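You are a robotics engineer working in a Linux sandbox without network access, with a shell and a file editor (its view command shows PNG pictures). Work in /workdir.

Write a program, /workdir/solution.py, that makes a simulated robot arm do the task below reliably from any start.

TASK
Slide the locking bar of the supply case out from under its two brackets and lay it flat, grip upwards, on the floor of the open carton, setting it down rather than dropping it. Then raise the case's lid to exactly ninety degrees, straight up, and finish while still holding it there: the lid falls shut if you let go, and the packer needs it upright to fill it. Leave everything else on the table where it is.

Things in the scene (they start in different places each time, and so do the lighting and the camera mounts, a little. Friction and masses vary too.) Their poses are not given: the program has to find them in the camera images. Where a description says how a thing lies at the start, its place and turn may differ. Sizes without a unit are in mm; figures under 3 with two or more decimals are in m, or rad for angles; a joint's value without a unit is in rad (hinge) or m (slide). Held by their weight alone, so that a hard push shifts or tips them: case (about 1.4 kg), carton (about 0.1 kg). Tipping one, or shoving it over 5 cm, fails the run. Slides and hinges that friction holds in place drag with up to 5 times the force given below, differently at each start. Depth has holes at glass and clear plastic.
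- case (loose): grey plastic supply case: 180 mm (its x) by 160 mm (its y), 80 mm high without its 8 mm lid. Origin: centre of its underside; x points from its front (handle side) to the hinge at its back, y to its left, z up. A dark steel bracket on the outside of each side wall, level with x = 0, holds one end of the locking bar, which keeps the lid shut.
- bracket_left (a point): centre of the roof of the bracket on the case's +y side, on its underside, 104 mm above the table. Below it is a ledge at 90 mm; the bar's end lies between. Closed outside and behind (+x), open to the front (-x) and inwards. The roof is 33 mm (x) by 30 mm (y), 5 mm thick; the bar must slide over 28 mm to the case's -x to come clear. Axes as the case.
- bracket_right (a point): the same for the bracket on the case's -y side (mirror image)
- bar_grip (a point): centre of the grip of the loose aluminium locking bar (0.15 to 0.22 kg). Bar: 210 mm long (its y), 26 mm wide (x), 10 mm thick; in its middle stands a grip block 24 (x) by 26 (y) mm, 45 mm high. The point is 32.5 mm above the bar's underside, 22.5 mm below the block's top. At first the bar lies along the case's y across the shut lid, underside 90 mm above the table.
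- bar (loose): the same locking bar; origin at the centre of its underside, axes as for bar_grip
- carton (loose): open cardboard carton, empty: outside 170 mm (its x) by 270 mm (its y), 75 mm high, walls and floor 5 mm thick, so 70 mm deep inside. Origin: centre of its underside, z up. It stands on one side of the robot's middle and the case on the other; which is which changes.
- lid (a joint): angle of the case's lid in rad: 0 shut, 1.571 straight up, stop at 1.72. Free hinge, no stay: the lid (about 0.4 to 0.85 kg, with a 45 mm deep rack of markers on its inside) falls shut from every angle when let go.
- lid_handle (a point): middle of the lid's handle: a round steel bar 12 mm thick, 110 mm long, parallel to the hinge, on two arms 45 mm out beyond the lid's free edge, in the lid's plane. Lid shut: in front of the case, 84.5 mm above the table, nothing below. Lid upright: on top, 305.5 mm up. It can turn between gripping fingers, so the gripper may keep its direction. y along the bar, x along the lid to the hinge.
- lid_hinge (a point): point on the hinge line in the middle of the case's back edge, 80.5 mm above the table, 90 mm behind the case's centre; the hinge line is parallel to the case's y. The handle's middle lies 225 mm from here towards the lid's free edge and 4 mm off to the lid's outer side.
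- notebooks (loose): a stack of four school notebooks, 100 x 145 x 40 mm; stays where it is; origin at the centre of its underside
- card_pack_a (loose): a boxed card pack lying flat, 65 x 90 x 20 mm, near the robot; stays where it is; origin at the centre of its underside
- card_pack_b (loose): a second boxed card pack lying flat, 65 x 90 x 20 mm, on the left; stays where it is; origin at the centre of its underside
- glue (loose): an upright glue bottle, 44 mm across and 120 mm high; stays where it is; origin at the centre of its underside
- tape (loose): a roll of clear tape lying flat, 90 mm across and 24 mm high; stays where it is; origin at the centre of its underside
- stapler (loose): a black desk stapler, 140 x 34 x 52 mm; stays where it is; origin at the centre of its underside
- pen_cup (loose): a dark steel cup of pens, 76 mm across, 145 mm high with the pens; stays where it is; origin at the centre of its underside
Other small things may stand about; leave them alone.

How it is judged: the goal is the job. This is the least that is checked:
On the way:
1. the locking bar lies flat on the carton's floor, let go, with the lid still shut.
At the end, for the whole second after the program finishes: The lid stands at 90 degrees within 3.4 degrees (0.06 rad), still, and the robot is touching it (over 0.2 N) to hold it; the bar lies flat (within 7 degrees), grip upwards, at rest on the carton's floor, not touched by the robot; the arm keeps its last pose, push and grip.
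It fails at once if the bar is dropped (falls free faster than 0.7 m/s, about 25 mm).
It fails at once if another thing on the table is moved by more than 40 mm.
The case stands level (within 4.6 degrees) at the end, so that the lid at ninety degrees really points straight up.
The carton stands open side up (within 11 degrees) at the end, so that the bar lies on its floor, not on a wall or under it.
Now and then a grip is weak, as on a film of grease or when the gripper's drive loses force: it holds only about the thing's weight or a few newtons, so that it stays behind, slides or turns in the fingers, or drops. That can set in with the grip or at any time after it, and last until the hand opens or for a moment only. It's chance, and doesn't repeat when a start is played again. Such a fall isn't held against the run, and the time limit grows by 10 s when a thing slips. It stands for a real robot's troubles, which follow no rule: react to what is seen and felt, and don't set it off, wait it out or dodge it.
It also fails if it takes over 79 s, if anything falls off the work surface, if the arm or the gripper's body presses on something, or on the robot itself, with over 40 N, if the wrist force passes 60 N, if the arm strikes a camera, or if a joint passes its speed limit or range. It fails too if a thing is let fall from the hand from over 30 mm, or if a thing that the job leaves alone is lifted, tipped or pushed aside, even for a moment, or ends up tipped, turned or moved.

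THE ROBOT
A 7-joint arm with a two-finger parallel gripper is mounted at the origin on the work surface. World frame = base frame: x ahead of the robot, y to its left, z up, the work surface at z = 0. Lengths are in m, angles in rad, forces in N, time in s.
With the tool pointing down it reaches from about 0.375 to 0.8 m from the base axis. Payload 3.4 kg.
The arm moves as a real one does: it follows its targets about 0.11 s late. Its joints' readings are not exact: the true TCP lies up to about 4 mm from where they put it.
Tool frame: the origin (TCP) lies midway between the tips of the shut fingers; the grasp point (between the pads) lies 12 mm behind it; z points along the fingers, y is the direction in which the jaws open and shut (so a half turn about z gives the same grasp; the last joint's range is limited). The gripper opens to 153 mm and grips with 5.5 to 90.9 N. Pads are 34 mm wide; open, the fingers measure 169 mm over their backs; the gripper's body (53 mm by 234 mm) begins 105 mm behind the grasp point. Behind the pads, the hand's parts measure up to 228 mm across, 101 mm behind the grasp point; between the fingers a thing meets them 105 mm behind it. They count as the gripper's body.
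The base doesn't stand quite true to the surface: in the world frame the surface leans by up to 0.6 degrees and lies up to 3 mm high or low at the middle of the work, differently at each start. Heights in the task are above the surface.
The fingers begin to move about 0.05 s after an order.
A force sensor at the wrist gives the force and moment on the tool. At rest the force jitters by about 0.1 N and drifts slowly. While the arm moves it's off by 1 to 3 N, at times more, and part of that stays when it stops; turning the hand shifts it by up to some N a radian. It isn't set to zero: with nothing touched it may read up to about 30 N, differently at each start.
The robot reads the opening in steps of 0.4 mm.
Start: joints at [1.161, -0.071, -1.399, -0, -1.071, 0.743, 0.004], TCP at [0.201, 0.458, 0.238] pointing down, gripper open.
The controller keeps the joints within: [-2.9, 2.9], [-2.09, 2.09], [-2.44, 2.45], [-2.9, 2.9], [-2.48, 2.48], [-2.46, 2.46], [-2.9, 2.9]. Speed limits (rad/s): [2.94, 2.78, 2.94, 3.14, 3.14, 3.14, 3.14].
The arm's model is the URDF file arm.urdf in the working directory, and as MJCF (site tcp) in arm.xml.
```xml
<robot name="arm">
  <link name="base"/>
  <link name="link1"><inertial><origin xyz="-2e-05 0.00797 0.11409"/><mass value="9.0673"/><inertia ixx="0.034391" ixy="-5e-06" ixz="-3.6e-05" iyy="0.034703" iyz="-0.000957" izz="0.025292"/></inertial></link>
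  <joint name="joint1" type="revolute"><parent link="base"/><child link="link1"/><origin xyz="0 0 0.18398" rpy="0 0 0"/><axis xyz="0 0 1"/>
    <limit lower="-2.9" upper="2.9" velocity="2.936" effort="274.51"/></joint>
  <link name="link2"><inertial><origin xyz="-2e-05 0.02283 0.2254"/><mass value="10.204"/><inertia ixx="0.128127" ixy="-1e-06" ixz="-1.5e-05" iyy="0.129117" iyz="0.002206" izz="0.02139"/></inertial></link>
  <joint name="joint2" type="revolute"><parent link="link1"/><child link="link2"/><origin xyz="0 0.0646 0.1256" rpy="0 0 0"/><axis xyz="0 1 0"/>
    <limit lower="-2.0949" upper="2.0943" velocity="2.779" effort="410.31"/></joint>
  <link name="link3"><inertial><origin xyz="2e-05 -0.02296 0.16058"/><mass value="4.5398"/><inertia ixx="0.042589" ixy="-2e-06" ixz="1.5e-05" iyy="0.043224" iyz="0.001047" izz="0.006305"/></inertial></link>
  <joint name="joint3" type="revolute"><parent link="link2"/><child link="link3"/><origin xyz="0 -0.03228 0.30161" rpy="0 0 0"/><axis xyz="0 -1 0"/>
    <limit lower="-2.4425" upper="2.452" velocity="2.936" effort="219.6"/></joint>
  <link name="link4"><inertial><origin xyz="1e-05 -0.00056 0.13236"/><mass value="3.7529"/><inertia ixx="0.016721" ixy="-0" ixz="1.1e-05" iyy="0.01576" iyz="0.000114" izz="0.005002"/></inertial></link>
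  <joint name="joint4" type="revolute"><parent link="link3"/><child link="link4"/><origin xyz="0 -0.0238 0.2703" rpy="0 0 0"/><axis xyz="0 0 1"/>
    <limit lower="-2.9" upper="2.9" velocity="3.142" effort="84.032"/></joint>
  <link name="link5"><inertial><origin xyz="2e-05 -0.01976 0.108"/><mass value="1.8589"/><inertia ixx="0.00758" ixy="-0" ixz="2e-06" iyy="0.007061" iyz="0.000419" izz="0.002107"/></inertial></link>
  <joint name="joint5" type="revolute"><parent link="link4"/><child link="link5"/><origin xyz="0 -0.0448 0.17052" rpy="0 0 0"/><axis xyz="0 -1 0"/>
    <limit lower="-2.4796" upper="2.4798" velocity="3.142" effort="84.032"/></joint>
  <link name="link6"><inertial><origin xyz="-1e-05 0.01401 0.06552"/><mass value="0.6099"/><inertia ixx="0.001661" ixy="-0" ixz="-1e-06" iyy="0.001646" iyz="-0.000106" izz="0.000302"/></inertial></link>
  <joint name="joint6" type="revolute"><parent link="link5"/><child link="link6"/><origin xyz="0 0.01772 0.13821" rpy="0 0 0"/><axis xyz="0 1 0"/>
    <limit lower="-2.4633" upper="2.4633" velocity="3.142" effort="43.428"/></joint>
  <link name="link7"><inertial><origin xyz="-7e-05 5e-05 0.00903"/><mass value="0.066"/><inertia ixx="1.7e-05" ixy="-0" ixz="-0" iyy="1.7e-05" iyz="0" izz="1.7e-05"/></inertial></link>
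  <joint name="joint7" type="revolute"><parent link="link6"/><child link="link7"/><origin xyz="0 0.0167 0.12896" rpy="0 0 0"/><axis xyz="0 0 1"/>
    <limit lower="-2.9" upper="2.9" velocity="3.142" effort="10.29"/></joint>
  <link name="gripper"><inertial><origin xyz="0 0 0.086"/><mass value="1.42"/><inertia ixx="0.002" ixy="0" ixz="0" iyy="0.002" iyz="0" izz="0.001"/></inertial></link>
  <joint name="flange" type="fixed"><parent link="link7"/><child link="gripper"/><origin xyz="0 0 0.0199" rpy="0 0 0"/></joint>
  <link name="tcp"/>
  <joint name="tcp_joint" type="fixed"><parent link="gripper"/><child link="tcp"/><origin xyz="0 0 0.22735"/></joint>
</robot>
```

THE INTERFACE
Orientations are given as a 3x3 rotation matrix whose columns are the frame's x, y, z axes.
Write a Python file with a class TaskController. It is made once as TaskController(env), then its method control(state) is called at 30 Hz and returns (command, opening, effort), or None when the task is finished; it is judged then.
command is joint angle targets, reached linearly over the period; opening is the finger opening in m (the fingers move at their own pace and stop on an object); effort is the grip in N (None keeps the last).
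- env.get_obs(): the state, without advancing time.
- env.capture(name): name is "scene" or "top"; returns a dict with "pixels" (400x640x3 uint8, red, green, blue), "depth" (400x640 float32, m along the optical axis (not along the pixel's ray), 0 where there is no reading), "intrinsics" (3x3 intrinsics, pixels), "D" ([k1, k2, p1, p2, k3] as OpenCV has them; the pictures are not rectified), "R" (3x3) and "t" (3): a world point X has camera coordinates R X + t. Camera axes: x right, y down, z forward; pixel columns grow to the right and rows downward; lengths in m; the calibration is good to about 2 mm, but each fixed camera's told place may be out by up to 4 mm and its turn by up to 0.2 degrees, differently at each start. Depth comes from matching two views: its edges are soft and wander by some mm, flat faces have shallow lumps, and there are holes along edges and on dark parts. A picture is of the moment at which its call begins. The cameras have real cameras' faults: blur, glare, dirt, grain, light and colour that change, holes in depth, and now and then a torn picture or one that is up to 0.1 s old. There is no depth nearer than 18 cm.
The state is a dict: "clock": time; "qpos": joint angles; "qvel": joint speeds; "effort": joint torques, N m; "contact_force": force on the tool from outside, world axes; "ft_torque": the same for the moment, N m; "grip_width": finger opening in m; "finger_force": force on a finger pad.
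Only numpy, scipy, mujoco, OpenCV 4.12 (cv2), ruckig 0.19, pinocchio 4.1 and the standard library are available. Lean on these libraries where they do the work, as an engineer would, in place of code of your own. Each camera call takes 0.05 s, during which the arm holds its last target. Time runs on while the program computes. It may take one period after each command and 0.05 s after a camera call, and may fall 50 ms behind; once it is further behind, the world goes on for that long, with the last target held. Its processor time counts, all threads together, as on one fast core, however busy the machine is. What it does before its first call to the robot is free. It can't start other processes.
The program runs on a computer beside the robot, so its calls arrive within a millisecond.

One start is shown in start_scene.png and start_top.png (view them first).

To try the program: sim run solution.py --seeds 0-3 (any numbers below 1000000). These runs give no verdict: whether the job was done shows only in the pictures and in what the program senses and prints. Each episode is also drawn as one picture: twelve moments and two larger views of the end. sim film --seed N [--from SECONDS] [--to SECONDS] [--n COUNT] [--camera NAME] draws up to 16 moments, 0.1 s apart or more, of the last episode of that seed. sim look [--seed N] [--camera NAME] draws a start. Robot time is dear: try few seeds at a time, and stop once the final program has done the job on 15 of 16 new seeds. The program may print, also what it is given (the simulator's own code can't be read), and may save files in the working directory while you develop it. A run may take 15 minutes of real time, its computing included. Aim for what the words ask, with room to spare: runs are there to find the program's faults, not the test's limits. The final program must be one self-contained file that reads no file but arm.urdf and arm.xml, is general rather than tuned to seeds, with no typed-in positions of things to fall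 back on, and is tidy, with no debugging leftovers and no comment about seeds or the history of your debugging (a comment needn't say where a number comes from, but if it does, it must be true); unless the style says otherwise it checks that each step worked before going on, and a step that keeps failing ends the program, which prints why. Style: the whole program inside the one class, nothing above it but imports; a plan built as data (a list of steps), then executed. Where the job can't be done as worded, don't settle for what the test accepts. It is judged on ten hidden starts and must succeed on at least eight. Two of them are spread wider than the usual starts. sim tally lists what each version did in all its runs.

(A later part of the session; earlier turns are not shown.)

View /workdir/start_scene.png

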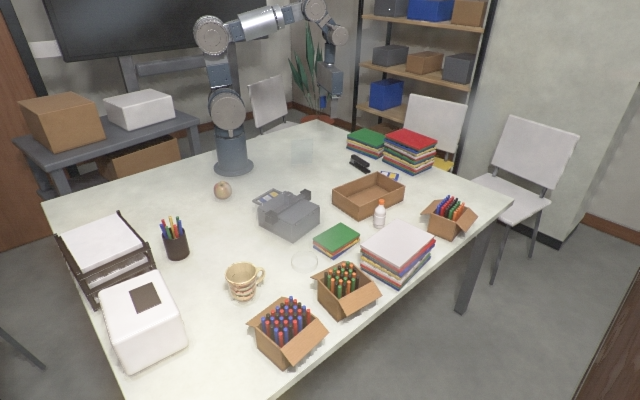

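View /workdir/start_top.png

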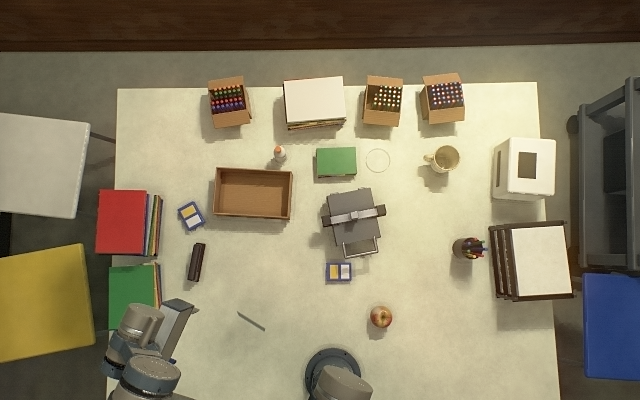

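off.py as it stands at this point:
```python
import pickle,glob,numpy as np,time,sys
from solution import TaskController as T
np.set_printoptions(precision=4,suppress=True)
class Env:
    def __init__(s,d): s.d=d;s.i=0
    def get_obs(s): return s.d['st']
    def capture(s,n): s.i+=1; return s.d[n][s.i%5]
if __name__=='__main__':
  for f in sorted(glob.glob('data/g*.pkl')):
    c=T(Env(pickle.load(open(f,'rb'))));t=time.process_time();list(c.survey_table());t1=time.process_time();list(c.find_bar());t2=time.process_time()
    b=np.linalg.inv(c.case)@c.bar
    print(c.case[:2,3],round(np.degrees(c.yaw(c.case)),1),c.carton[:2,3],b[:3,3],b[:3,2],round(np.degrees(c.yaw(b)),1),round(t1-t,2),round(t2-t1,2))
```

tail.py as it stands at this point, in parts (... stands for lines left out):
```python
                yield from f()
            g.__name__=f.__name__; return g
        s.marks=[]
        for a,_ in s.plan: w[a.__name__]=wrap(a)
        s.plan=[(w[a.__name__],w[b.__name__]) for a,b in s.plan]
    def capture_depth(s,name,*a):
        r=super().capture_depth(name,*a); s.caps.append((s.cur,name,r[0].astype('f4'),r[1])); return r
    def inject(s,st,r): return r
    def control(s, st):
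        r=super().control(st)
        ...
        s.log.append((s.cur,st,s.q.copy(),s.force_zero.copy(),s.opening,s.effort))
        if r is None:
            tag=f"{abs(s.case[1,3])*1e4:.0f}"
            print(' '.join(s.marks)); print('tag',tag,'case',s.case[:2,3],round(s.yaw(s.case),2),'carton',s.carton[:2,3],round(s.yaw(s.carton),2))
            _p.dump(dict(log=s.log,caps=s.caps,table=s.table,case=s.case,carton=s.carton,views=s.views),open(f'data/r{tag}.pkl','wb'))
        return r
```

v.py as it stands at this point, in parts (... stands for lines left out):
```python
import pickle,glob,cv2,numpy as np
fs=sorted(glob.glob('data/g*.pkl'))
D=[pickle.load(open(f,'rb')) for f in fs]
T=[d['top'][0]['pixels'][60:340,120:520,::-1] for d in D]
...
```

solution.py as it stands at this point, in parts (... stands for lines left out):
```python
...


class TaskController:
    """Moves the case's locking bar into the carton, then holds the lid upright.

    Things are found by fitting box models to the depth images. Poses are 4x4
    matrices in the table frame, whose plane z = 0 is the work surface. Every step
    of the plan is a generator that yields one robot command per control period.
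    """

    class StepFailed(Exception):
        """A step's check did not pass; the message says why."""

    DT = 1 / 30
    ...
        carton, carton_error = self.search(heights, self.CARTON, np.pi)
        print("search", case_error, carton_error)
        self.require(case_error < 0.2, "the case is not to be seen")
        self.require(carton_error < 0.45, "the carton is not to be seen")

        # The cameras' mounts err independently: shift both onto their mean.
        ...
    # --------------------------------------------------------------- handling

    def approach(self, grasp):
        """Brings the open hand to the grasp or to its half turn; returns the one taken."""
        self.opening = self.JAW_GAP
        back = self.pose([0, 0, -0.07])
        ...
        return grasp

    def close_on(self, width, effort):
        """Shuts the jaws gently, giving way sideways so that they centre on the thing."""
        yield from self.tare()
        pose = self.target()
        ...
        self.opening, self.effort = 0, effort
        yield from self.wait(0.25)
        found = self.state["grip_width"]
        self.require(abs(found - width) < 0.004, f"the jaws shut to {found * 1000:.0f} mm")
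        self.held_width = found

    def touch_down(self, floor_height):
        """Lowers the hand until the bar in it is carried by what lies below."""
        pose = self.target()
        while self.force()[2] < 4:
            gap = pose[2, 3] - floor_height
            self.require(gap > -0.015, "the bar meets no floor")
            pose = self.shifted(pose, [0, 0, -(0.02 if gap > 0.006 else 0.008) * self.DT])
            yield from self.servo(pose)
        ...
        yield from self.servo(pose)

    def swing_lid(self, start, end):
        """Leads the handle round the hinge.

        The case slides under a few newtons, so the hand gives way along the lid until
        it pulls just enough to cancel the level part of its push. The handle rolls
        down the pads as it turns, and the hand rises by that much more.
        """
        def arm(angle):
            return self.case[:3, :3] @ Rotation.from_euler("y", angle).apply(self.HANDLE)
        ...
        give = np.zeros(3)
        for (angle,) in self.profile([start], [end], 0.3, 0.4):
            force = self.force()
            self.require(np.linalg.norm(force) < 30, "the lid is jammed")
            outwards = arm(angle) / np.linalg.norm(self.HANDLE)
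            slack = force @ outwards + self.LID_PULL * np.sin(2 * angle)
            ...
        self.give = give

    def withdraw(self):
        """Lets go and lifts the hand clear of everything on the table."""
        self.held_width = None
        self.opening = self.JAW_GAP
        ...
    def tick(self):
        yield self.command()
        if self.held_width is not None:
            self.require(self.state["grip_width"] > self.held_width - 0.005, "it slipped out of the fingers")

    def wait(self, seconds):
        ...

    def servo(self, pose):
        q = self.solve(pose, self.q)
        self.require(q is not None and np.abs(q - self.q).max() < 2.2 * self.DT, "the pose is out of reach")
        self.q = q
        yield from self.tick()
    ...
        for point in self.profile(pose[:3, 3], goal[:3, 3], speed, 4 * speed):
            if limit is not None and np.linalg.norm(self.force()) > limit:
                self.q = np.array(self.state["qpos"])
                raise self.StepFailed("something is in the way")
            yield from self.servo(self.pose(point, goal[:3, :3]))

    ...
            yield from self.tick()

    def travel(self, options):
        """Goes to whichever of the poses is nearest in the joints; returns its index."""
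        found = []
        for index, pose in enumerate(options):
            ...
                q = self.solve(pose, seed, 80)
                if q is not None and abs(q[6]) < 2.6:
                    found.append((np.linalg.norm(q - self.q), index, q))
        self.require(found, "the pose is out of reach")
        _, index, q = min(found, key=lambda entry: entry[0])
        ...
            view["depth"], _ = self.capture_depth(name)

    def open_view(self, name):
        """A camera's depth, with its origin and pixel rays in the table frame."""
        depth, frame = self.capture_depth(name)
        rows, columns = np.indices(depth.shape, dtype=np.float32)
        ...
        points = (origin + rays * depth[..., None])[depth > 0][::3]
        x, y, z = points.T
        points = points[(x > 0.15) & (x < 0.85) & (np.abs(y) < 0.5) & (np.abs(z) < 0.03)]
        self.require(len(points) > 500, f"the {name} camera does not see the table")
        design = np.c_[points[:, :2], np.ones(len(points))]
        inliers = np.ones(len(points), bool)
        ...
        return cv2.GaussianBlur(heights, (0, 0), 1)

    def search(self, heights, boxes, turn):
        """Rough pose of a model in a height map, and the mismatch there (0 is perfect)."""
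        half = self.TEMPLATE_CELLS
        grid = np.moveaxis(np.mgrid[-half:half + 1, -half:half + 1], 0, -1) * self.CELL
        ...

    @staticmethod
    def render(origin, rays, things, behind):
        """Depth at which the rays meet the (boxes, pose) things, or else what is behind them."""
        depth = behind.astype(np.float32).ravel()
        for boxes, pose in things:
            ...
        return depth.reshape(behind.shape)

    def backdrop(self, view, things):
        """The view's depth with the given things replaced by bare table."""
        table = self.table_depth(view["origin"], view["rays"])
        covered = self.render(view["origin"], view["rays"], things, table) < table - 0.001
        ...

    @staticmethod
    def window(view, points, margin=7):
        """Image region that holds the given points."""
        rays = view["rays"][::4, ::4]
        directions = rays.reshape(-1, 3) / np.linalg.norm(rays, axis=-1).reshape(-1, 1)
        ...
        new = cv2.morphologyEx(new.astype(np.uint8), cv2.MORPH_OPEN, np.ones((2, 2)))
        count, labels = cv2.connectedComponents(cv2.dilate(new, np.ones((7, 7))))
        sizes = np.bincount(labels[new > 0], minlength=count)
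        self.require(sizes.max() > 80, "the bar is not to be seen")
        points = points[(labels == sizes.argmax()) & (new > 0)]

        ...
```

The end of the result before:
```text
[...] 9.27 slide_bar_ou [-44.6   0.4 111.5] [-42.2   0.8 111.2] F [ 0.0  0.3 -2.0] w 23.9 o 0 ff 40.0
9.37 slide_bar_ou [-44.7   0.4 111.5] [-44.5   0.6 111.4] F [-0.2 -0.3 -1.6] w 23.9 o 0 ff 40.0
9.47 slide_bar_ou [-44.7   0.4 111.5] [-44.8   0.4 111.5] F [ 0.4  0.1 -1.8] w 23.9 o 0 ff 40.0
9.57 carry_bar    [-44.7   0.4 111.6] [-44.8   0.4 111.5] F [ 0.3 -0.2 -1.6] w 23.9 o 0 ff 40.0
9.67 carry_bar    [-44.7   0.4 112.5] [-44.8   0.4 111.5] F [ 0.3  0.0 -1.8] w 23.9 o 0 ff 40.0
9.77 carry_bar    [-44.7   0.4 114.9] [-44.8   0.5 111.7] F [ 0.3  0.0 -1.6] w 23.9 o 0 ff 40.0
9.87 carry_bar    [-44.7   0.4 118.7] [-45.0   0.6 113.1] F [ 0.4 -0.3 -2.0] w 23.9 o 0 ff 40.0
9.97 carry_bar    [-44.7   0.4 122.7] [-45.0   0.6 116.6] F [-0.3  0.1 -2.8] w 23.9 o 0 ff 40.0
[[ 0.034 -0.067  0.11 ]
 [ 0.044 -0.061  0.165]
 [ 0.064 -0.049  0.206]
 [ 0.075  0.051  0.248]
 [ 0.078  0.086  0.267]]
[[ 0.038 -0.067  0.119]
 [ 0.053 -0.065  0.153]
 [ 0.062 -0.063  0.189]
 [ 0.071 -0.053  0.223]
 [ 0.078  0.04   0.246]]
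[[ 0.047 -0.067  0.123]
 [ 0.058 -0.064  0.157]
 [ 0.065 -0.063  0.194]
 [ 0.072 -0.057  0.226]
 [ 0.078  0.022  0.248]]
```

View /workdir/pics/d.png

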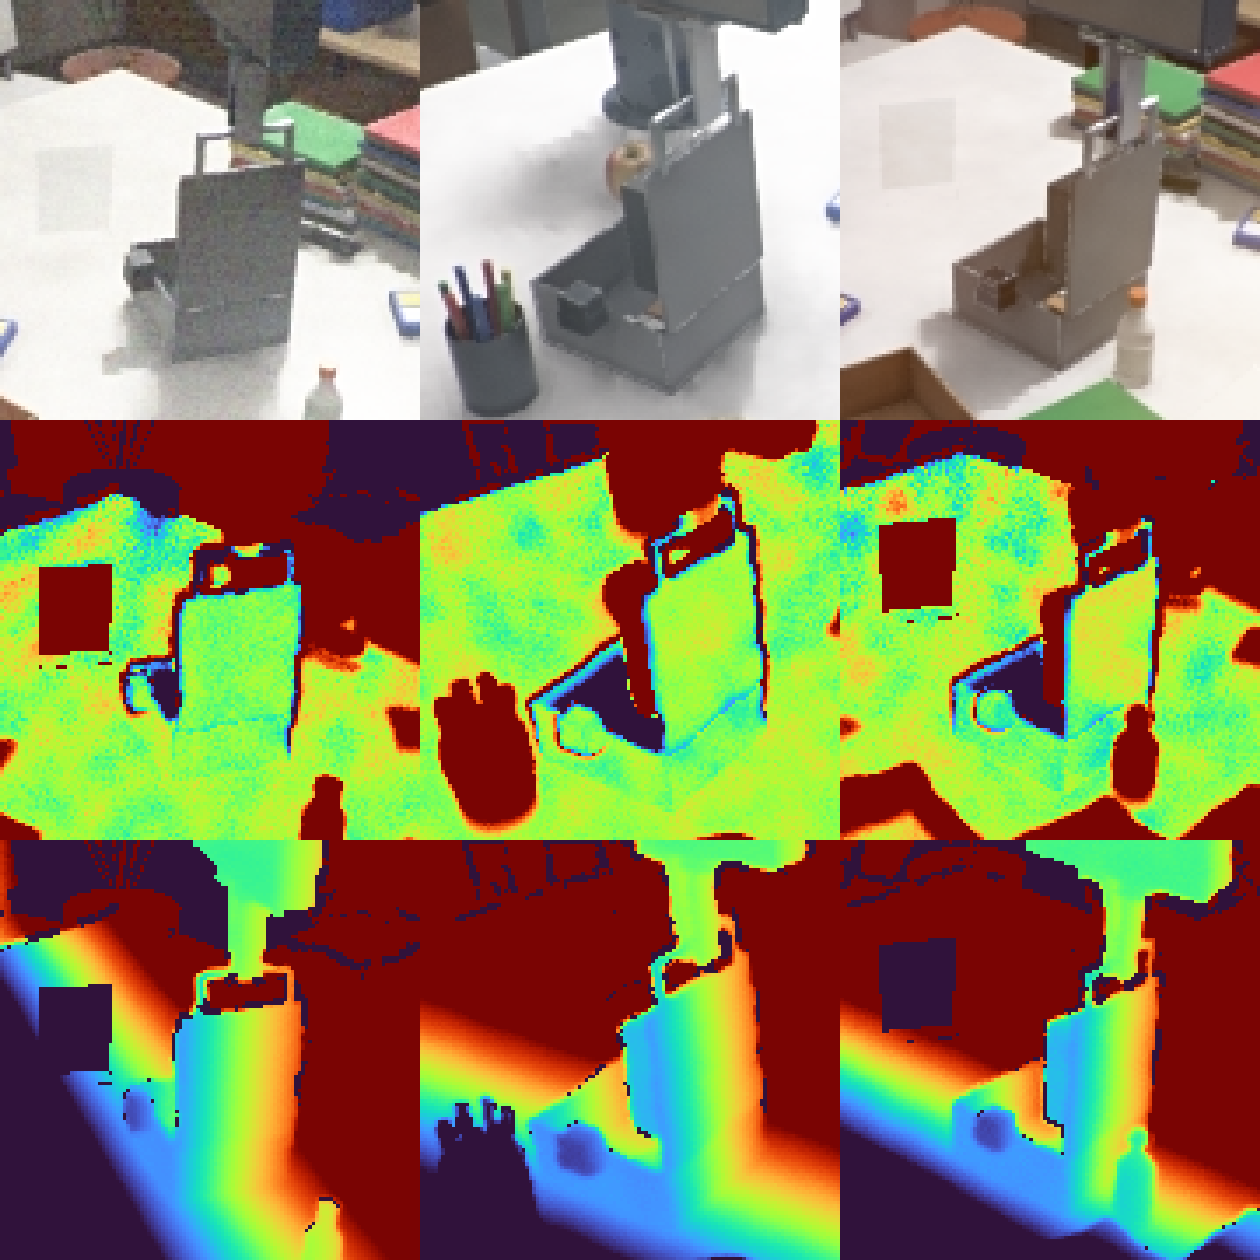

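```bash
cd /workdir; cat > solution.py <<'E'
from collections import namedtuple

import cv2
import mujoco
import numpy as np
import ruckig
from scipy.optimize import least_squares
from scipy.spatial.transform import Rotation


class TaskController:
    """Moves the case's locking bar into the carton, then holds the lid upright.

    Things are found by fitting box models to the depth images. Poses are 4x4
    matrices in the table frame, whose plane z = 0 is the work surface. Every step
    of the plan is a generator that yields one robot command per control period.
    """

    class StepFailed(Exception):
        """A step's check did not pass; the message says why."""

    # A step runs if needed() holds; if it fails, the plan goes back to retry_from.
    Step = namedtuple("Step", "action retry_from needed", defaults=[lambda: True])
    # A way to move the bar: the hand's pose on it, the width between the jaws, and
    # the poses on the carton's floor at which it may be put down.
    Transfer = namedtuple("Transfer", "hand width goals")

    DT = 1 / 30
    MAX_TRIES = 4
    CAMERAS = ("top", "scene")

    # Models: one box (x0, x1, y0, y1, z0, z1) per row, in the thing's own frame.
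    CASE = np.array([[-90, 90, -80, 80, 0, 5],  # floor and walls
                     [-90, -85, -80, 80, 0, 80],
                     [85, 90, -80, 80, 0, 80],
                     [-90, 90, -80, -75, 0, 80],
                     [-90, 90, 75, 80, 0, 80],
                     [-16, 20, 81, 112, 71, 109],  # brackets
                     [-16, 20, -112, -81, 71, 109],
                     [85, 96, 35, 65, 75, 83],  # hinge knuckles
                     [85, 96, -65, -35, 75, 83]]) / 1000
    LID = np.array([[-180, 0, -80, 80, 0, 8],  # origin on the hinge
                    [-160, -30, -65, 65, -45, 0],  # rack
                    [-231, -219, -57, 57, -2, 10],  # handle and its arms
                    [-225, -180, 50, 60, 0, 8],
                    [-225, -180, -60, -50, 0, 8]]) / 1000
    BAR = np.array([[-13, 13, -105, 105, 0, 10],
                    [-12, 12, -13, 13, 10, 55]]) / 1000
    CARTON = np.array([[-85, 85, -135, 135, 0, 5],
                       [-85, -80, -135, 135, 0, 75],
                       [80, 85, -135, 135, 0, 75],
                       [-85, 85, -135, -130, 0, 75],
                       [-85, 85, 130, 135, 0, 75]]) / 1000
    HINGE = np.array([0.090, 0, 0.0805])  # in the case's frame
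    HANDLE = np.array([-0.225, 0, 0.004])  # in the lid's frame
    HANDLE_WIDTH = 0.012
    BLOCK_X, BLOCK_Y = 0.024, 0.026  # the bar's grip block
    BAR_HALF_LENGTH, BAR_HALF_WIDTH = 0.105, 0.013
    LEDGE_HEIGHT = 0.090
    CARTON_FLOOR = 0.005
    UPRIGHT = np.pi / 2

    # Height map of the table.
    CELL = 0.005
    MAP_ORIGIN = np.array([0.05, -0.75])
    MAP_SHAPE = (200, 300)
    TEMPLATE_CELLS = 36  # half the side of a template
    TALLEST_THING = 0.175  # points above this belong to the robot

    # Handling.
    TRAVEL_HEIGHT = 0.24  # of the fingertips, with the hand empty
    CARRY_HEIGHT = 0.165  # of the bar
    TIPS_ON_HANDLE = 0.019  # fingertips below the handle's middle
    SLIDE_OUT = 0.045
    JAW_GAP = 0.052
    LIGHT_GRIP, HANDLE_GRIP, BAR_GRIP = 5.5, 12.0, 40.0
    LID_PULL = 2.0  # N along the lid, half way up
    ROLL_END = 1.3  # lid angle beyond which the handle hardly loads the pads
    LID_TOLERANCE = 0.02
    JAWS_ALONG_X = np.array([[0, 1, 0], [1, 0, 0], [0, 0, -1.0]])  # fingers down
    JAWS_ALONG_Y = np.diag([-1.0, 1, -1])

    def __init__(self, env):
        self.env = env
        self.model = mujoco.MjModel.from_xml_path("arm.xml")
        self.data = mujoco.MjData(self.model)
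        self.state = env.get_obs()
        self.home = np.array(self.state["qpos"])
        self.q = self.home.copy()
        self.opening, self.effort = self.JAW_GAP, self.LIGHT_GRIP
        self.force_zero = np.zeros(3)
        self.table = np.eye(4)  # the table frame in the world
        self.views = {}
        self.case = self.carton = self.bar = None  # None while unknown
        self.held_width = None  # finger opening, while something is held
        self.transfer = None  # while the bar is held
        self.lid_angle = None  # while the handle is held
        self.hand_on_shut_lid = None

        self.plan = [
            self.Step(self.survey_table, self.survey_table),
            self.Step(self.look_again, self.look_again, lambda: self.bar is None),
            self.Step(self.grasp_bar, self.look_again, lambda: not self.is_packed(self.bar)),
            self.Step(self.slide_bar_out, self.look_again,
                      lambda: self.transfer and self.is_at_brackets(self.held_bar())),
            self.Step(self.lift_bar, self.look_again, lambda: self.transfer),
            self.Step(self.put_bar_in_carton, self.look_again, lambda: self.transfer),
            self.Step(self.check_bar_in_carton, self.look_again),
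            self.Step(self.grasp_handle, self.check_bar_in_carton),
            self.Step(self.raise_lid, self.check_bar_in_carton),
            self.Step(self.trim_lid_upright, self.check_bar_in_carton),
        ]
        self.commands = self.execute()

    def control(self, state):
        self.state = state
        return next(self.commands, None)

    def execute(self):
        actions = [step.action for step in self.plan]
        failures = [0] * len(self.plan)
        index = 0
        while index < len(self.plan):
            step = self.plan[index]
            try:
                if step.needed():
                    yield from step.action()
                index += 1
            except self.StepFailed as reason:
                failures[index] += 1
                print(f"{self.state['clock']:.1f} s, {step.action.__name__}: {reason}")
                if failures[index] == self.MAX_TRIES:
                    print(f"Giving up: {step.action.__name__} failed {self.MAX_TRIES} times.")
                    return
                try:
                    yield from self.recover()
                except self.StepFailed as obstacle:
                    print(f"Giving up: cannot back out, {obstacle}.")
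                    return
                index = actions.index(step.retry_from)
        print(f"Done after {self.state['clock']:.1f} s, lid at {np.degrees(self.lid_angle):.1f} degrees.")

    def recover(self):
        """Puts down whatever is still in the hand and moves clear."""
        try:
            if self.held_width and self.transfer:
                yield from self.tare()
                yield from self.touch_down(self.target()[2, 3] - self.held_bar()[2, 3])
            elif self.held_width:
                yield from self.swing_lid(0)
        except self.StepFailed:
            if self.held_width:
                raise
        yield from self.withdraw()

    def require(self, condition, reason):
        if not condition:
            raise self.StepFailed(reason)

    # ------------------------------------------------------------------ steps

    def survey_table(self):
        yield from self.tick()
        self.views = {name: self.open_view(name) for name in self.CAMERAS}
        self.table = self.plane_pose(np.mean([view["plane"] for view in self.views.values()], axis=0))
        case, carton = self.search_case_and_carton(0, np.pi, 0, np.pi / 2)

        def locked_case(pose):
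            return self.case_parts(pose) + [(self.BAR, self.shifted(pose, [0, 0, self.LEDGE_HEIGHT]))]

        # The cameras' mounts err independently: shift both onto their mean.
        centres = []
        for view in self.views.values():
            seen_case = self.fit_on_table(view, locked_case, case)
            seen_carton = self.fit_on_table(view, self.carton_parts, carton)
            centres.append((seen_case[:3, 3] + seen_carton[:3, 3]) / 2)
            view["backdrop"] = self.backdrop(view, locked_case(seen_case) + self.carton_parts(seen_carton))
        for view, centre in zip(self.views.values(), centres):
            view["origin"] += np.mean(centres, axis=0) - centre
        self.locate_things(case, carton)

    def look_again(self):
        self.bar = None
        yield from self.park()
        self.views["top"]["depth"], _ = self.capture_depth("top")
        self.locate_things(*self.search_case_and_carton(self.yaw(self.case), 0.4, self.yaw(self.carton), 0.6))

    def grasp_bar(self):
        bar, self.bar = self.bar, None
        if self.is_at_brackets(bar):
            bar = self.case @ self.pose([*(np.linalg.inv(self.case) @ bar)[:2, 3], self.LEDGE_HEIGHT])
        transfer = self.choose_transfer(bar)
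        hand = yield from self.approach(bar @ transfer.hand)
        yield from self.close_on(transfer.width, self.BAR_GRIP)
        self.transfer = transfer._replace(hand=np.linalg.inv(bar) @ hand)

    def slide_bar_out(self):
        x = (np.linalg.inv(self.case) @ self.held_bar())[0, 3]
        yield from self.move_by([0, 0, 0.0015], 0.02, limit=15)  # off the ledges, clear of the roofs
        yield from self.move_by(self.case[:3, 0] * (-self.SLIDE_OUT - x), 0.05, limit=15)
        yield from self.wait(0.15)

    def lift_bar(self):
        yield from self.move_by([0, 0, 0.025], 0.04, limit=10)
        bar = self.held_bar()
        lower_end = bar[2, 3] - abs(bar[2, 1]) * self.BAR_HALF_LENGTH
        yield from self.move_by([0, 0, self.CARRY_HEIGHT - lower_end], 0.15, limit=15)

    def put_bar_in_carton(self):
        descent = self.CARRY_HEIGHT - self.CARTON_FLOOR
        hands = [self.shifted(self.carton @ goal @ self.transfer.hand, [0, 0, self.CARTON_FLOOR])
                 for goal in self.transfer.goals]
        chosen = yield from self.travel([self.shifted(hand, [0, 0, descent]) for hand in hands])
        floor = hands[chosen][2, 3]
        yield from self.tare()
        # The last stretch is felt out: the bar may have slid down in the fingers.
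        yield from self.move(self.shifted(hands[chosen], [0, 0, 0.040]), 0.12, limit=8)
        yield from self.tare()
        yield from self.touch_down(floor)
        # A light grip lets a bar that hangs askew settle flat.
        self.effort = self.LIGHT_GRIP
        yield from self.wait(0.2)
        yield from self.touch_down(floor)
        yield from self.withdraw()

    def check_bar_in_carton(self):
        yield from self.look_again()
        self.require(self.is_packed(self.bar), "the bar does not lie grip upwards on the carton's floor")

    def grasp_handle(self):
        tips = self.HINGE + self.HANDLE - [0, 0, self.TIPS_ON_HANDLE]
        yield from self.approach(self.case @ self.pose(tips, self.JAWS_ALONG_X))
        yield from self.close_on(self.HANDLE_WIDTH, self.HANDLE_GRIP)
        self.lid_angle = 0.0
        self.hand_on_shut_lid = self.tcp(self.state["qpos"])

    def raise_lid(self):
        yield from self.swing_lid(self.UPRIGHT)

    def trim_lid_upright(self):
        """Measures the lid's angle and corrects it, since the case may have slid."""
        for _ in range(self.MAX_TRIES):
            yield from self.wait(0.3)
            self.lid_angle = self.measure_lid()
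            yield from self.wait(0.1)
            if abs(self.lid_angle - self.UPRIGHT) < self.LID_TOLERANCE:
                return
            yield from self.swing_lid(self.UPRIGHT)
        raise self.StepFailed("the lid does not settle upright")

    # --------------------------------------------------------------- handling

    def choose_transfer(self, bar):
        """How to take the bar as it lies, and where to put it.

        A bar that fell on its side is first laid at the far side of the carton. There
        the hand has room to take it at 45 degrees, and half a turn stands it up.
        """
        def hand(x, z, lean):
            return self.pose([x, 0, z], self.pitch(lean) @ self.JAWS_ALONG_Y)

        middle = [self.pose(), self.pose(yaw=np.pi)]
        if self.is_at_brackets(bar):
            return self.Transfer(self.pose([0, 0, 0.020], self.JAWS_ALONG_X), self.BLOCK_X, middle)
        if bar[2, 2] > 0.5:
            return self.Transfer(hand(0, 0.020, 0), self.BLOCK_Y, middle)
        staged = self.pose([0.045, 0, self.BAR_HALF_WIDTH], self.pitch(-np.pi / 2))
        offset = np.linalg.inv(self.carton @ staged) @ bar
        if offset[2, 2] > 0.95 and np.linalg.norm(offset[:3, 3]) < 0.02:
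            return self.Transfer(hand(0.003, 0.028, np.pi / 4), self.BLOCK_Y, [self.pose([0.02, 0, 0], yaw=np.pi)])
        return self.Transfer(hand(-0.006, 0.036, np.pi / 2), self.BLOCK_Y, [staged])

    def held_bar(self):
        return self.target() @ np.linalg.inv(self.transfer.hand)

    def approach(self, grasp):
        """Brings the open hand to the grasp or to its half turn; returns the one taken."""
        self.opening = self.JAW_GAP
        back = self.pose([0, 0, -0.07])
        options = [grasp, grasp @ self.pose(yaw=np.pi)]
        above = [option @ back for option in options]
        for pose in above:
            pose[2, 3] = self.TRAVEL_HEIGHT
        grasp = options[(yield from self.travel(above))]
        yield from self.move(grasp @ back, 0.25)
        yield from self.tare()
        self.require((yield from self.move(grasp, 0.06, limit=8)), "something is under the fingers")
        return grasp

    def close_on(self, width, effort):
        """Shuts the jaws gently, giving way sideways so that they centre on the thing."""
        yield from self.tare()
        pose = self.target()
        jaws = pose[:3, 1]
        self.effort = self.LIGHT_GRIP
        for _ in range(round(3 / self.DT)):
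            push = self.beyond(self.force() @ jaws, 0.6)
            if push == 0:
                self.opening -= (0.05 if self.opening > width + 0.016 else 0.02) * self.DT
            pose = self.shifted(pose, jaws * np.clip(0.004 * push, -0.008, 0.008) * self.DT)
            yield from self.servo(pose)
            if self.opening < width - 0.005 or self.state["grip_width"] < width + 0.0005:
                break
        self.opening, self.effort = 0, effort
        yield from self.wait(0.35)
        found = self.state["grip_width"]
        self.require(abs(found - width) < 0.004, f"the jaws shut to {found * 1000:.0f} mm")
        self.held_width = found

    def touch_down(self, expected_height):
        """Lowers the hand until the bar in it is carried by what lies below."""
        pose = self.target()
        while self.force()[2] < 4:
            gap = pose[2, 3] - expected_height
            self.require(gap > -0.02, "the bar meets no floor")
            pose = self.shifted(pose, [0, 0, -(0.02 if gap > 0.005 else 0.008) * self.DT])
            yield from self.servo(pose)
        pose[2, 3] = max(pose[2, 3], self.tcp(self.state["qpos"])[2, 3])
        yield from self.servo(pose)

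    def swing_lid(self, goal):
        """Leads the handle round the hinge.

        The case slides under a few newtons, so the hand gives way along the lid until
        it pulls just enough to offset the level part of its push. The handle rolls
        down the pads as it turns, and the hand rises by that much more.
        """
        def arm(angle):
            return self.case[:3, :3] @ self.pitch(angle) @ self.HANDLE

        start = self.lid_angle
        origin = self.shifted(self.target(), -arm(start))
        sideways = self.case[:3, 1]
        stretch = drift = 0.0
        for (angle,) in self.profile([start], [goal], 0.3, 0.4):
            force = self.force()
            self.require(goal < start or np.linalg.norm(force) < 25, "the lid is jammed")
            outwards = arm(angle) / np.linalg.norm(self.HANDLE)
            stretch += 0.001 * self.DT * np.clip(force @ outwards + self.LID_PULL * np.sin(2 * angle), -6, 6)
            drift += 0.001 * self.DT * self.beyond(force @ sideways, 1.0)
            roll = self.HANDLE_WIDTH / 2 * abs(min(angle, self.ROLL_END) - min(start, self.ROLL_END))
            self.lid_angle = angle
            yield from self.servo(self.shifted(origin, arm(angle) + stretch * outwards + drift * sideways + [0, 0, roll]))

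    def withdraw(self):
        """Lets go and lifts the hand clear of everything on the table."""
        self.held_width = self.transfer = self.lid_angle = None
        self.opening = self.JAW_GAP
        yield from self.wait(0.4)
        yield from self.move_by([0, 0, max(self.TRAVEL_HEIGHT - self.target()[2, 3], 0)], 0.25)

    def park(self):
        """Swings the arm out past the case, where it hides neither the case nor the carton."""
        q = self.home.copy()
        q[0], q[6] = np.sign(self.case[1, 3]) * self.home[0], self.q[6]
        yield from self.move_joints(q)
        yield from self.wait(0.15)

    # ----------------------------------------------------------------- motion

    def tick(self):
        """Sends the present targets for one period and watches the grip."""
        yield self.q.copy(), self.opening, self.effort
        if self.held_width and self.state["grip_width"] < self.held_width - 0.006:
            self.held_width = None
            raise self.StepFailed("it slipped out of the fingers")

    def wait(self, seconds):
        for _ in range(round(seconds / self.DT)):
            yield from self.tick()

    def servo(self, pose):
        q = self.solve(pose, self.q)
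        self.require(q is not None and np.abs(q - self.q).max() < 2.2 * self.DT, "the pose is out of reach")
        self.q = q
        yield from self.tick()

    def profile(self, start, end, speed, acceleration):
        """Straight, jerk-limited way from rest to rest, one point per control period."""
        count = len(start)
        given, trajectory = ruckig.InputParameter(count), ruckig.Trajectory(count)
        given.current_position, given.target_position = list(start), list(end)
        given.max_velocity = [speed] * count
        given.max_acceleration = [acceleration] * count
        given.max_jerk = [8 * acceleration] * count
        given.synchronization = ruckig.Synchronization.Phase
        ruckig.Ruckig(count).calculate(given, trajectory)
        ticks = np.arange(1, np.ceil(trajectory.duration / self.DT) + 1)
        return [np.array(trajectory.at_time(min(tick * self.DT, trajectory.duration))[0]) for tick in ticks]

    def move(self, goal, speed, limit=np.inf):
        """Moves the hand in a straight line; stops and returns False if the force passes the limit."""
        for point in self.profile(self.target()[:3, 3], goal[:3, 3], speed, 4 * speed):
            if np.linalg.norm(self.force()) > limit:
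                self.q = np.array(self.state["qpos"])
                return False
            yield from self.servo(self.pose(point, goal[:3, :3]))
        return True

    def move_by(self, offset, speed, limit=np.inf):
        arrived = yield from self.move(self.shifted(self.target(), offset), speed, limit)
        self.require(arrived, "something is in the way")

    def move_joints(self, goal):
        """Moves straight in the joints. If the load is lost, it ends the move before it fails."""
        loss = None
        for q in self.profile(self.q, goal, 1.4, 2.5):
            self.q = q
            try:
                yield from self.tick()
            except self.StepFailed as reason:
                loss = reason
        if loss:
            raise loss

    def travel(self, options):
        """Goes to whichever of the poses is nearest in the joints; returns its index."""
        found = []
        for index, pose in enumerate(options):
            for wrist in (-1.5, 1.5):
                seed = self.home.copy()
                seed[0], seed[6] = np.arctan2(pose[1, 3], pose[0, 3]), wrist
                q = self.solve(pose, seed, settle=60)
                if q is not None:
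                    found.append((np.linalg.norm(q - self.q), index, q))
        self.require(found, "the pose is out of reach")
        _, index, q = min(found, key=lambda entry: entry[0])
        yield from self.move_joints(q)
        return index

    def tare(self):
        yield from self.wait(0.2)
        readings = []
        for _ in range(3):
            yield from self.tick()
            readings.append(self.state["contact_force"])
        self.force_zero = np.mean(readings, axis=0)

    def force(self):
        return self.state["contact_force"] - self.force_zero

    # ------------------------------------------------------------- kinematics

    def tcp(self, q):
        self.data.qpos[:] = q
        mujoco.mj_kinematics(self.model, self.data)
        site = self.data.site("tcp")
        return np.linalg.inv(self.table) @ self.pose(site.xpos, site.xmat.reshape(3, 3))

    def target(self):
        return self.tcp(self.q)

    def solve(self, pose, seed, settle=0):
        """Inverse kinematics; None if the pose is out of reach.

        For the first `settle` rounds the spare freedom is drawn towards the start
        posture, and the joints keep a margin for the moves that follow.
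        """
        q = seed.copy()
        margin = 0.15 if settle else 0.03
        low, high = (self.model.jnt_range + [margin, -margin]).T
        jacobian = np.zeros((6, 7))
        stiffness = np.array([0, 0.06, 0.06, 0.6, 0.2, 0.06, 0])
        for round_ in range(settle + 8):
            now = self.tcp(q)
            turn = Rotation.from_matrix(pose[:3, :3] @ now[:3, :3].T).as_rotvec()
            error = (np.array([pose[:3, 3] - now[:3, 3], turn]) @ self.table[:3, :3].T).ravel()
            if round_ >= settle and np.linalg.norm(error) < 1e-5:
                return q
            mujoco.mj_comPos(self.model, self.data)
            mujoco.mj_jacSite(self.model, self.data, jacobian[:3], jacobian[3:], self.model.site("tcp").id)
            free = (q > low) & (q < high) | (round_ < settle and round_ % 10 == 0)
            usable = jacobian * free
            inverse = usable.T @ np.linalg.inv(usable @ usable.T + 1e-5 * np.eye(6))
            step = inverse @ error
            if round_ < settle:
                step += (np.eye(7) - inverse @ usable) @ (free * stiffness * (self.home - q))
            q = np.clip(q + step * min(1, 0.3 / (np.abs(step).max() + 1e-9)), low, high)
        return None

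    @staticmethod
    def pose(position=(0, 0, 0), rotation=np.eye(3), yaw=0.0):
        cos, sin = np.cos(yaw), np.sin(yaw)
        matrix = np.eye(4)
        matrix[:3, :3] = np.array([[cos, -sin, 0], [sin, cos, 0], [0, 0, 1]]) @ rotation
        matrix[:3, 3] = position
        return matrix

    @staticmethod
    def pitch(angle):
        return Rotation.from_euler("y", angle).as_matrix()

    @staticmethod
    def shifted(pose, offset):
        moved = pose.copy()
        moved[:3, 3] += offset
        return moved

    @staticmethod
    def yaw(pose):
        return np.arctan2(-pose[0, 1], pose[1, 1])

    @staticmethod
    def beyond(value, dead_band):
        return value - np.clip(value, -dead_band, dead_band)

    # ---------------------------------------------------------------- cameras

    def capture_depth(self, name, count=5):
        """Depth merged over several pictures, ignoring holes and outliers, and one of the pictures."""
        frames = [self.env.capture(name) for _ in range(count)]
        stack = np.sort([frame["depth"] for frame in frames], axis=0)
        valid = (stack > 0).sum(axis=0)
        median = np.take_along_axis(stack, (count - 1 - valid // 2)[None], axis=0)
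        agree = (stack > 0) & (np.abs(stack - median) < 0.02)
        return (stack * agree).sum(axis=0) / np.maximum(agree.sum(axis=0), 1), frames[0]

    def open_view(self, name):
        """A camera's depth, with its origin and pixel rays in the table frame."""
        depth, frame = self.capture_depth(name)
        rows, columns = np.indices(depth.shape, dtype=np.float32)
        pixels = np.dstack([columns, rows]).reshape(-1, 1, 2)
        flat = cv2.undistortPoints(pixels, frame["intrinsics"], frame["D"]).reshape(*depth.shape, 2)
        rays = np.dstack([flat, np.ones(depth.shape)]) @ frame["R"]
        origin = -frame["t"] @ frame["R"]

        points = (origin + rays * depth[..., None])[depth > 0][::3]
        x, y, z = points.T
        points = points[(x > 0.15) & (x < 0.85) & (np.abs(y) < 0.5) & (np.abs(z) < 0.03)]
        self.require(len(points) > 500, f"the {name} camera does not see the table")
        design = np.c_[points[:, :2], np.ones(len(points))]
        inliers = np.ones(len(points), bool)
        for tolerance in (0.012, 0.006, 0.004, 0.004):
            plane = np.linalg.lstsq(design[inliers], points[inliers, 2], rcond=None)[0]
            inliers = np.abs(design @ plane - points[:, 2]) < tolerance
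        table = self.plane_pose(plane)
        return {"depth": depth, "plane": plane, "rays": rays @ table[:3, :3],
                "origin": (origin - table[:3, 3]) @ table[:3, :3]}

    def plane_pose(self, plane):
        """Frame of the nearly level plane z = a x + b y + c."""
        a, b, c = plane
        return self.pose([0, 0, c], Rotation.from_rotvec([b, -a, 0]).as_matrix())

    @staticmethod
    def points(view):
        return view["origin"] + view["rays"] * view["depth"][..., None]

    @staticmethod
    def table_depth(view):
        return view["origin"][2] / np.maximum(-view["rays"][..., 2], 0.01)

    @staticmethod
    def window(view, points, margin=7):
        """Image region that holds the given points."""
        rays = view["rays"][::4, ::4]
        directions = rays.reshape(-1, 3) / np.linalg.norm(rays, axis=-1).reshape(-1, 1)
        nearest = ((points - view["origin"]) @ directions.T).argmax(axis=1)
        return tuple(slice(max(4 * axis.min() - margin, 0), 4 * axis.max() + margin)
                     for axis in np.unravel_index(nearest, rays.shape[:2]))

    # ---------------------------------------------------------- model fitting

    def case_parts(self, case, lid_angle=0.0):
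        return [(self.CASE, case), (self.LID, case @ self.pose(self.HINGE, self.pitch(lid_angle)))]

    def carton_parts(self, carton):
        return [(self.CARTON, carton)]

    @staticmethod
    def render(origin, rays, things, behind):
        """Depth at which the rays meet the (boxes, pose) things, or else what is behind them."""
        depth = behind.astype(np.float32).ravel()
        for boxes, pose in things:
            start = (origin - pose[:3, 3]) @ pose[:3, :3]
            inverse = (1 / (pose[:3, :3].T @ rays.reshape(-1, 3).T + 1e-12)).astype(np.float32)
            for faces in (boxes.reshape(-1, 3, 2) - start[:, None]).astype(np.float32):
                first, second = faces[:, :1] * inverse, faces[:, 1:] * inverse
                enter = np.minimum(first, second).max(axis=0)
                leave = np.maximum(first, second).min(axis=0)
                depth = np.where(enter < leave, np.minimum(depth, enter), depth)
        return depth.reshape(behind.shape)

    def backdrop(self, view, things):
        """The view's depth with the given things replaced by bare table."""
        table = self.table_depth(view)
        covered = self.render(view["origin"], view["rays"], things, table) < table - 0.001
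        covered = cv2.dilate(covered.astype(np.uint8), np.ones((5, 5))) > 0
        return np.where(covered | (view["depth"] == 0), table, view["depth"])

    def search(self, heights, boxes, yaw, spread):
        """Rough pose of a model in a height map, and the mismatch there (0 is perfect)."""
        half = self.TEMPLATE_CELLS
        grid = np.moveaxis(np.mgrid[-half:half + 1, -half:half + 1], 0, -1) * self.CELL
        found = []
        for angle in yaw + np.arange(-spread, spread, 0.1):
            local = (grid @ self.pose(yaw=angle)[:2, :2])[:, :, None]
            outside = np.maximum(boxes[:, [0, 2]] - local, local - boxes[:, [1, 3]]).max(axis=-1)
            template = ((outside < self.CELL / 2) * boxes[:, 5]).max(axis=-1).astype(np.float32)
            template = cv2.GaussianBlur(template, (0, 0), 1)
            mask = (outside.min(axis=-1) < 3 * self.CELL).astype(np.float32)
            errors = cv2.matchTemplate(heights, template, cv2.TM_SQDIFF, mask=mask)
            cell = np.unravel_index(errors.argmin(), errors.shape)
            found.append((errors[cell] / (template ** 2).sum(), angle, cell))
        error, angle, cell = min(found)
        return self.pose([*(self.MAP_ORIGIN + (np.array(cell) + half) * self.CELL), 0], yaw=angle), error

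    def fit(self, view, things_at, guess, steps, behind):
        """Parameters for which things_at(parameters) best explains the view's depth.

        steps holds a small change of each parameter that shows in the image.
        """
        corners = np.vstack([boxes[:, [i, j, k]] @ pose[:3, :3].T + pose[:3, 3]
                             for boxes, pose in things_at(np.array(guess))
                             for i in (0, 1) for j in (2, 3) for k in (4, 5)])
        window = self.window(view, corners)
        depth = view["depth"][window]
        rays, behind = (cv2.resize(image[window], None, fx=2, fy=2) for image in (view["rays"], behind))

        def residuals(parameters):
            image = self.render(view["origin"], rays, things_at(parameters), behind)
            image = cv2.resize(image, depth.shape[::-1], interpolation=cv2.INTER_AREA)
            return (cv2.GaussianBlur(image, (0, 0), 0.8) - depth)[depth > 0].astype(float)

        def jacobian(parameters):
            return np.transpose([(residuals(parameters + step) - residuals(parameters - step)) / (2 * step.sum())
                                 for step in np.diag(steps)])

        self.require((depth > 0).mean() > 0.2, "the camera gives too little depth")
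        return least_squares(residuals, guess, jacobian, loss="soft_l1", f_scale=0.008,
                             x_scale=steps, max_nfev=10, ftol=1e-4).x

    def fit_on_table(self, view, things_at, pose):
        def place(parameters):
            return self.pose([*parameters[:2], 0], yaw=parameters[2])

        return place(self.fit(view, lambda parameters: things_at(place(parameters)),
                              [*pose[:2, 3], self.yaw(pose)], [0.0015, 0.0015, 0.015], self.table_depth(view)))

    # --------------------------------------------------------- finding things

    def search_case_and_carton(self, case_yaw, case_spread, carton_yaw, carton_spread):
        """Rough poses of both from above, each within the spread about the given yaw."""
        view = self.views["top"]
        points = self.points(view)[view["depth"] > 0]
        points = points[points[:, 2] < self.TALLEST_THING]
        cells = np.round((points[:, :2] - self.MAP_ORIGIN) / self.CELL).astype(int)
        inside = ((cells >= 0) & (cells < self.MAP_SHAPE)).all(axis=1)
        heights = np.zeros(self.MAP_SHAPE, np.float32)
        np.maximum.at(heights, tuple(cells[inside].T), points[inside, 2])
        heights = cv2.GaussianBlur(heights, (0, 0), 1)

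        shut_case = np.vstack([self.CASE, self.LID + np.repeat(self.HINGE, 2)])
        case, case_error = self.search(heights, shut_case, case_yaw, case_spread)
        carton, carton_error = self.search(heights, self.CARTON, carton_yaw, carton_spread)
        self.require(case_error < 0.25, "the shut case is not to be seen")
        self.require(carton_error < 0.6, "the carton is not to be seen")
        if carton[:2, 0] @ carton[:2, 3] < 0:  # its x axis is to point away from the robot
            carton = carton @ self.pose(yaw=np.pi)
        return case, carton

    def locate_things(self, rough_case, rough_carton):
        view = self.views["top"]
        self.case = self.fit_on_table(view, self.case_parts, rough_case)
        self.carton = self.fit_on_table(view, self.carton_parts, rough_carton)
        self.bar = self.locate_bar(view)

    def locate_bar(self, view):
        """Pose of the bar, which is what stands out from the known scene. On its side, x is up."""
        origin, rays, depth = view["origin"], view["rays"], view["depth"]
        known = self.render(origin, rays, self.case_parts(self.case) + self.carton_parts(self.carton),
                            view["backdrop"])
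        points = self.points(view)
        robot = (depth > 0) & (points[..., 2] > self.TALLEST_THING + 0.02)
        new = (depth > 0) & (depth < cv2.erode(known, np.ones((3, 3))) - 0.006)
        new &= cv2.dilate(robot.astype(np.uint8), np.ones((9, 9))) == 0
        new = cv2.morphologyEx(new.astype(np.uint8), cv2.MORPH_OPEN, np.ones((2, 2)))
        count, labels = cv2.connectedComponents(cv2.dilate(new, np.ones((7, 7))))
        sizes = np.bincount(labels[new > 0], minlength=count)
        self.require(sizes.max() > 80, "the bar is not to be seen")
        points = points[(labels == sizes.argmax()) & (new > 0)]
        centre = points.mean(axis=0)
        along = np.linalg.svd(points - centre, full_matrices=False)[2][0]

        # Depth is unreliable at the edges of the other things.
        edges = cv2.morphologyEx(known, cv2.MORPH_GRADIENT, np.ones((5, 5))) > 0.04
        view = dict(view, depth=np.where(edges & (new == 0), 0, depth))
        fits = []
        for direction, roll in ((along, 0), (along, -np.pi / 2), (-along, -np.pi / 2)):
            def place(parameters, roll=roll):
                rotation = Rotation.from_euler("ZXY", [*parameters[3:], roll])
                return self.pose(parameters[:3] - rotation.apply([0, 0, 0.016]), rotation.as_matrix())

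            guess = [*centre, np.arctan2(-direction[0], direction[1]), np.arcsin(direction[2])]
            best = self.fit(view, lambda parameters, place=place: [(self.BAR, place(parameters))],
                            guess, [0.0015, 0.0015, 0.0015, 0.015, 0.015], known)
            if abs(best[4]) < 0.05:  # it lies level
                best[4] = 0
            seen = self.render(origin, rays, [(self.BAR, place(best))], known)
            gain = (np.abs(known - depth) - np.abs(seen - depth))[view["depth"] > 0].sum()
            fits.append((gain, place(best)))
        gain, bar = max(fits, key=lambda entry: entry[0])
        self.require(gain > 1.5, "nothing in view has the bar's shape")
        return bar

    def is_at_brackets(self, bar):
        bar = np.linalg.inv(self.case) @ bar
        x, y, z = bar[:3, 3]
        return (-0.04 < x < 0.015 and abs(y) < 0.02 and abs(z - self.LEDGE_HEIGHT) < 0.008
                and abs(bar[1, 1]) > np.cos(0.3) and bar[2, 2] > 0.9)

    def is_packed(self, bar):
        bar = np.linalg.inv(self.carton) @ bar
        x, y, z = bar[:3, 3]
        return bar[2, 2] > np.cos(0.1) and abs(z - self.CARTON_FLOOR) < 0.007 and abs(x) < 0.08 and abs(y) < 0.13

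    def measure_lid(self):
        """Mean of the lid's angle as seen, and as follows from the hand's way and the case's slide."""
        view = self.views["scene"]
        view["depth"], _ = self.capture_depth("scene")
        slide, seen = self.fit(view, lambda p: self.case_parts(self.case @ self.pose([p[0], 0, 0]), p[1]),
                               [0, self.lid_angle], [0.0015, 0.01], view["backdrop"])
        way = (self.tcp(self.state["qpos"]) - self.hand_on_shut_lid)[:3, 3] @ self.case[:3, 0]
        past_upright = self.HANDLE[0] + way - slide - self.HANDLE[2]
        felt = self.UPRIGHT + past_upright / np.linalg.norm(self.HANDLE)
        self.require(abs(seen - felt) < 0.12, "the lid is not where the hand has led it")
        return (seen + felt) / 2
E
python3 - <<'E'
s=open('tail.py').read()
s=s.replace("for a,_ in s.plan: w[a.__name__]=wrap(a)","for p in s.plan: w[p.action.__name__]=wrap(p.action)")
s=s.replace("s.plan=[(w[a.__name__],w[b.__name__]) for a,b in s.plan]","s.plan=[p._replace(action=w[p.action.__name__],retry_from=w[p.retry_from.__name__]) for p in s.plan]")
s=s.replace("    def inject(","""    def locate_bar(s,v):
        b=super().locate_bar(v); r=np.linalg.inv(s.carton)@b
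        if not s.is_at_brackets(b): print('bar in carton frame',r[:3,3],'ez',r[:3,2],'ey',r[:3,1])
        return b
    def fit(s,v,t,g,*a):
        r=super().fit(v,t,g,*a)
        if len(g)==2: s.lidfit=r
        return r
    def measure_lid(s):
        a=super().measure_lid(); print('lid slide,seen',s.lidfit,'felt',round(2*a-s.lidfit[1],4),'hand z',round(s.target()[2,3],4),'w',s.state['grip_width']); return a
    def inject(""")
s=s.replace("            print(' '.join(s.marks))","""            wk=[(round(x[1]['clock'],1),x[0]) for i,x in enumerate(s.log) if i>15 and x[4]==0 and s.log[i-10][4]==0 and x[1]['finger_force']<0.7*min(x[5],s.log[i-5][5])]
            if wk: print('WEAK',wk[0],wk[-1],len(wk))
            print(' '.join(s.marks))""")
open('tail.py','w').write(s)
E
cat > kin.py <<'E'
from off import *
import itertools
fs=sorted(glob.glob('data/g*.pkl'))
def run(c,g):
    z=[];sp=0;qq=c.q.copy()
    for q,o,e in g:
        z.append(c.tcp(q)[2,3]);sp=max(sp,abs(q-qq).max()*30);qq=q;c.state['qpos']=q
    return round(min(z),3),round(sp,2)
for f in fs:
    c=T(Env(pickle.load(open(f,'rb'))));list(c.survey_table());b=np.linalg.inv(c.case)@c.bar
    print(c.case[:2,3],round(np.degrees(c.yaw(c.case)),1),c.carton[:2,3],round(c.yaw(c.carton),2),b[:3,3],c.is_at_brackets(c.bar))
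    bar=c.carton@c.pose([.045,0,.018],c.pitch(-np.pi/2));t=c.choose_transfer(bar)
    try:
        run(c,c.park());g=c.approach(bar@t.hand);r=run(c,g);print('  ',r,c.q.round(2));h=np.linalg.inv(bar)@c.target();c.transfer=t._replace(hand=h)
        run(c,c.lift_bar());H=c.carton@t.goals[0]@h;r=run(c,c.travel([c.shifted(H,[0,0,.165])]));r2=run(c,c.move(H,.12));print('  ',r,r2,c.q.round(2));run(c,c.withdraw());print('  ',run(c,c.park()))
    except T.StepFailed as e: print('  FAIL',e)
for tag in ('2651','2990','1777'):
    d=pickle.load(open(f'data/r{tag}.pkl','rb'));v=d['views']['scene']
    for g in ([0,np.pi/2],[-.02,np.pi/2+.1]):
      print(c.fit(v,lambda p:c.case_parts(d['case']@c.pose([p[0],0,0]),p[1]),g,[.0015,.01],v['backdrop']))
E
OPENBLAS_NUM_THREADS=1 python3 kin.py
```

```text
[0.4936 0.2654] -24.5 [ 0.5285 -0.2448] 0.13 [ 0.0009 -0.001   0.0894] True
   (np.float64(0.021), np.float64(1.4)) [-0.98 -0.19 -2.26  0.92 -0.76  0.16 -1.63]
   (np.float64(0.168), np.float64(1.4)) (np.float64(0.028), np.float64(0.31)) [-0.99 -0.19 -2.24  0.91 -0.81  0.12  1.52]
   (np.float64(0.204), np.float64(1.4))
[0.5775 0.1777] 2.6 [ 0.6349 -0.2024] -0.25 [0.0016 0.     0.0895] True
   (np.float64(0.021), np.float64(1.4)) [-0.42 -0.13 -2.18  0.39 -0.61 -0.28 -0.48]
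  FAIL the pose is out of reach
[0.5804 0.2604] -9.5 [ 0.5828 -0.2803] -0.2 [0.0019 0.0013 0.0878] True
   (np.float64(0.021), np.float64(1.4)) [-0.75 -0.18 -2.27  0.89 -0.56 -0.06 -1.23]
   (np.float64(0.168), np.float64(1.4)) (np.float64(0.028), np.float64(0.49)) [-0.77 -0.17 -2.24  0.87 -0.65 -0.13  1.93]
   (np.float64(0.217), np.float64(1.4))
[ 0.4576 -0.299 ] 17.8 [0.6327 0.3298] -0.05 [0.0012 0.0004 0.0902] True
   (np.float64(0.021), np.float64(1.4)) [ 0.87  0.22 -1.88 -0.95 -0.74  0.01  1.55]
   (np.float64(0.168), np.float64(1.4)) (np.float64(0.028), np.float64(0.31)) [ 0.88  0.23 -1.85 -0.93 -0.82 -0.05 -1.61]
   (np.float64(0.211), np.float64(1.4))
[0.6098 0.1566] -30.2 [ 0.4953 -0.247 ] -0.1 [ 0.0004 -0.0028  0.0896] True
   (np.float64(0.021), np.float64(1.4)) [-0.99 -0.4  -2.41  0.88 -0.92 -0.13 -1.43]
   (np.float64(0.168), np.float64(1.4)) (np.float64(0.028), np.float64(0.5)) [-0.99 -0.42 -2.41  0.86 -0.91 -0.11  1.74]
   (np.float64(0.231), np.float64(1.4))
[ 0.5944 -0.2313] 14.7 [0.5435 0.3255] -0.26 [ 0.0001 -0.0007  0.0897] True
   (np.float64(0.021), np.float64(1.4)) [ 1.07  0.17 -1.93 -0.92 -0.83  0.21  1.82]
   (np.float64(0.168), np.float64(1.4)) (np.float64(0.028), np.float64(0.24)) [ 1.07  0.17 -1.91 -0.91 -0.88  0.17 -1.34]
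   (np.float64(0.208), np.float64(1.4))
[ 0.5554 -0.2781] -22.6 [0.5119 0.1462] 0.18 [ 0.0013 -0.0001  0.089 ] True
  FAIL the pose is out of reach
[0.524  0.1803] 1.5 [ 0.5766 -0.1923] -0.07 [0.0016 0.0005 0.0898] True
   (np.float64(0.021), np.float64(1.4)) [-0.61 -0.37 -2.41  0.79 -0.48  0.05 -1.12]
   (np.float64(0.168), np.float64(1.4)) (np.float64(0.028), np.float64(0.44)) [-0.65 -0.33 -2.35  0.79 -0.67 -0.1   2.  ]
   (np.float64(0.221), np.float64(1.4))
[ 0.5836 -0.2242] -10.9 [0.6377 0.222 ] 0.24 [-0.0009  0.0002  0.0895] True
   (np.float64(0.021), np.float64(1.4)) [ 0.48 -0.1  -2.17 -0.52 -0.6  -0.25  0.67]
  FAIL the pose is out of reach
[0.5979 0.1564] -23.6 [ 0.6356 -0.3307] 0.18 [ 0.001  -0.0004  0.0905] True
   (np.float64(0.021), np.float64(1.4)) [-0.91  0.31 -1.74  0.91 -0.79  0.12 -1.61]
   (np.float64(0.168), np.float64(1.4)) (np.float64(0.028), np.float64(0.24)) [-0.92  0.32 -1.71  0.9  -0.86  0.07  1.54]
   (np.float64(0.204), np.float64(1.4))
[0.4317 0.3199] -1.5 [ 0.5617 -0.2697] -0.21 [-0.0015 -0.0009  0.0896] True
   (np.float64(0.021), np.float64(1.4)) [-0.68 -0.34 -2.41  0.8  -0.31  0.16 -1.1 ]
   (np.float64(0.168), np.float64(1.4)) (np.float64(0.028), np.float64(0.47)) [-0.76 -0.27 -2.31  0.81 -0.66 -0.12  1.99]
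   (np.float64(0.221), np.float64(1.4))
[0.0004 1.5684]
[0.0009 1.5605]
[-0.0014  1.5868]
[-0.0017  1.587 ]
[-0.0009  1.6016]
[-0.0002  1.5978]
```

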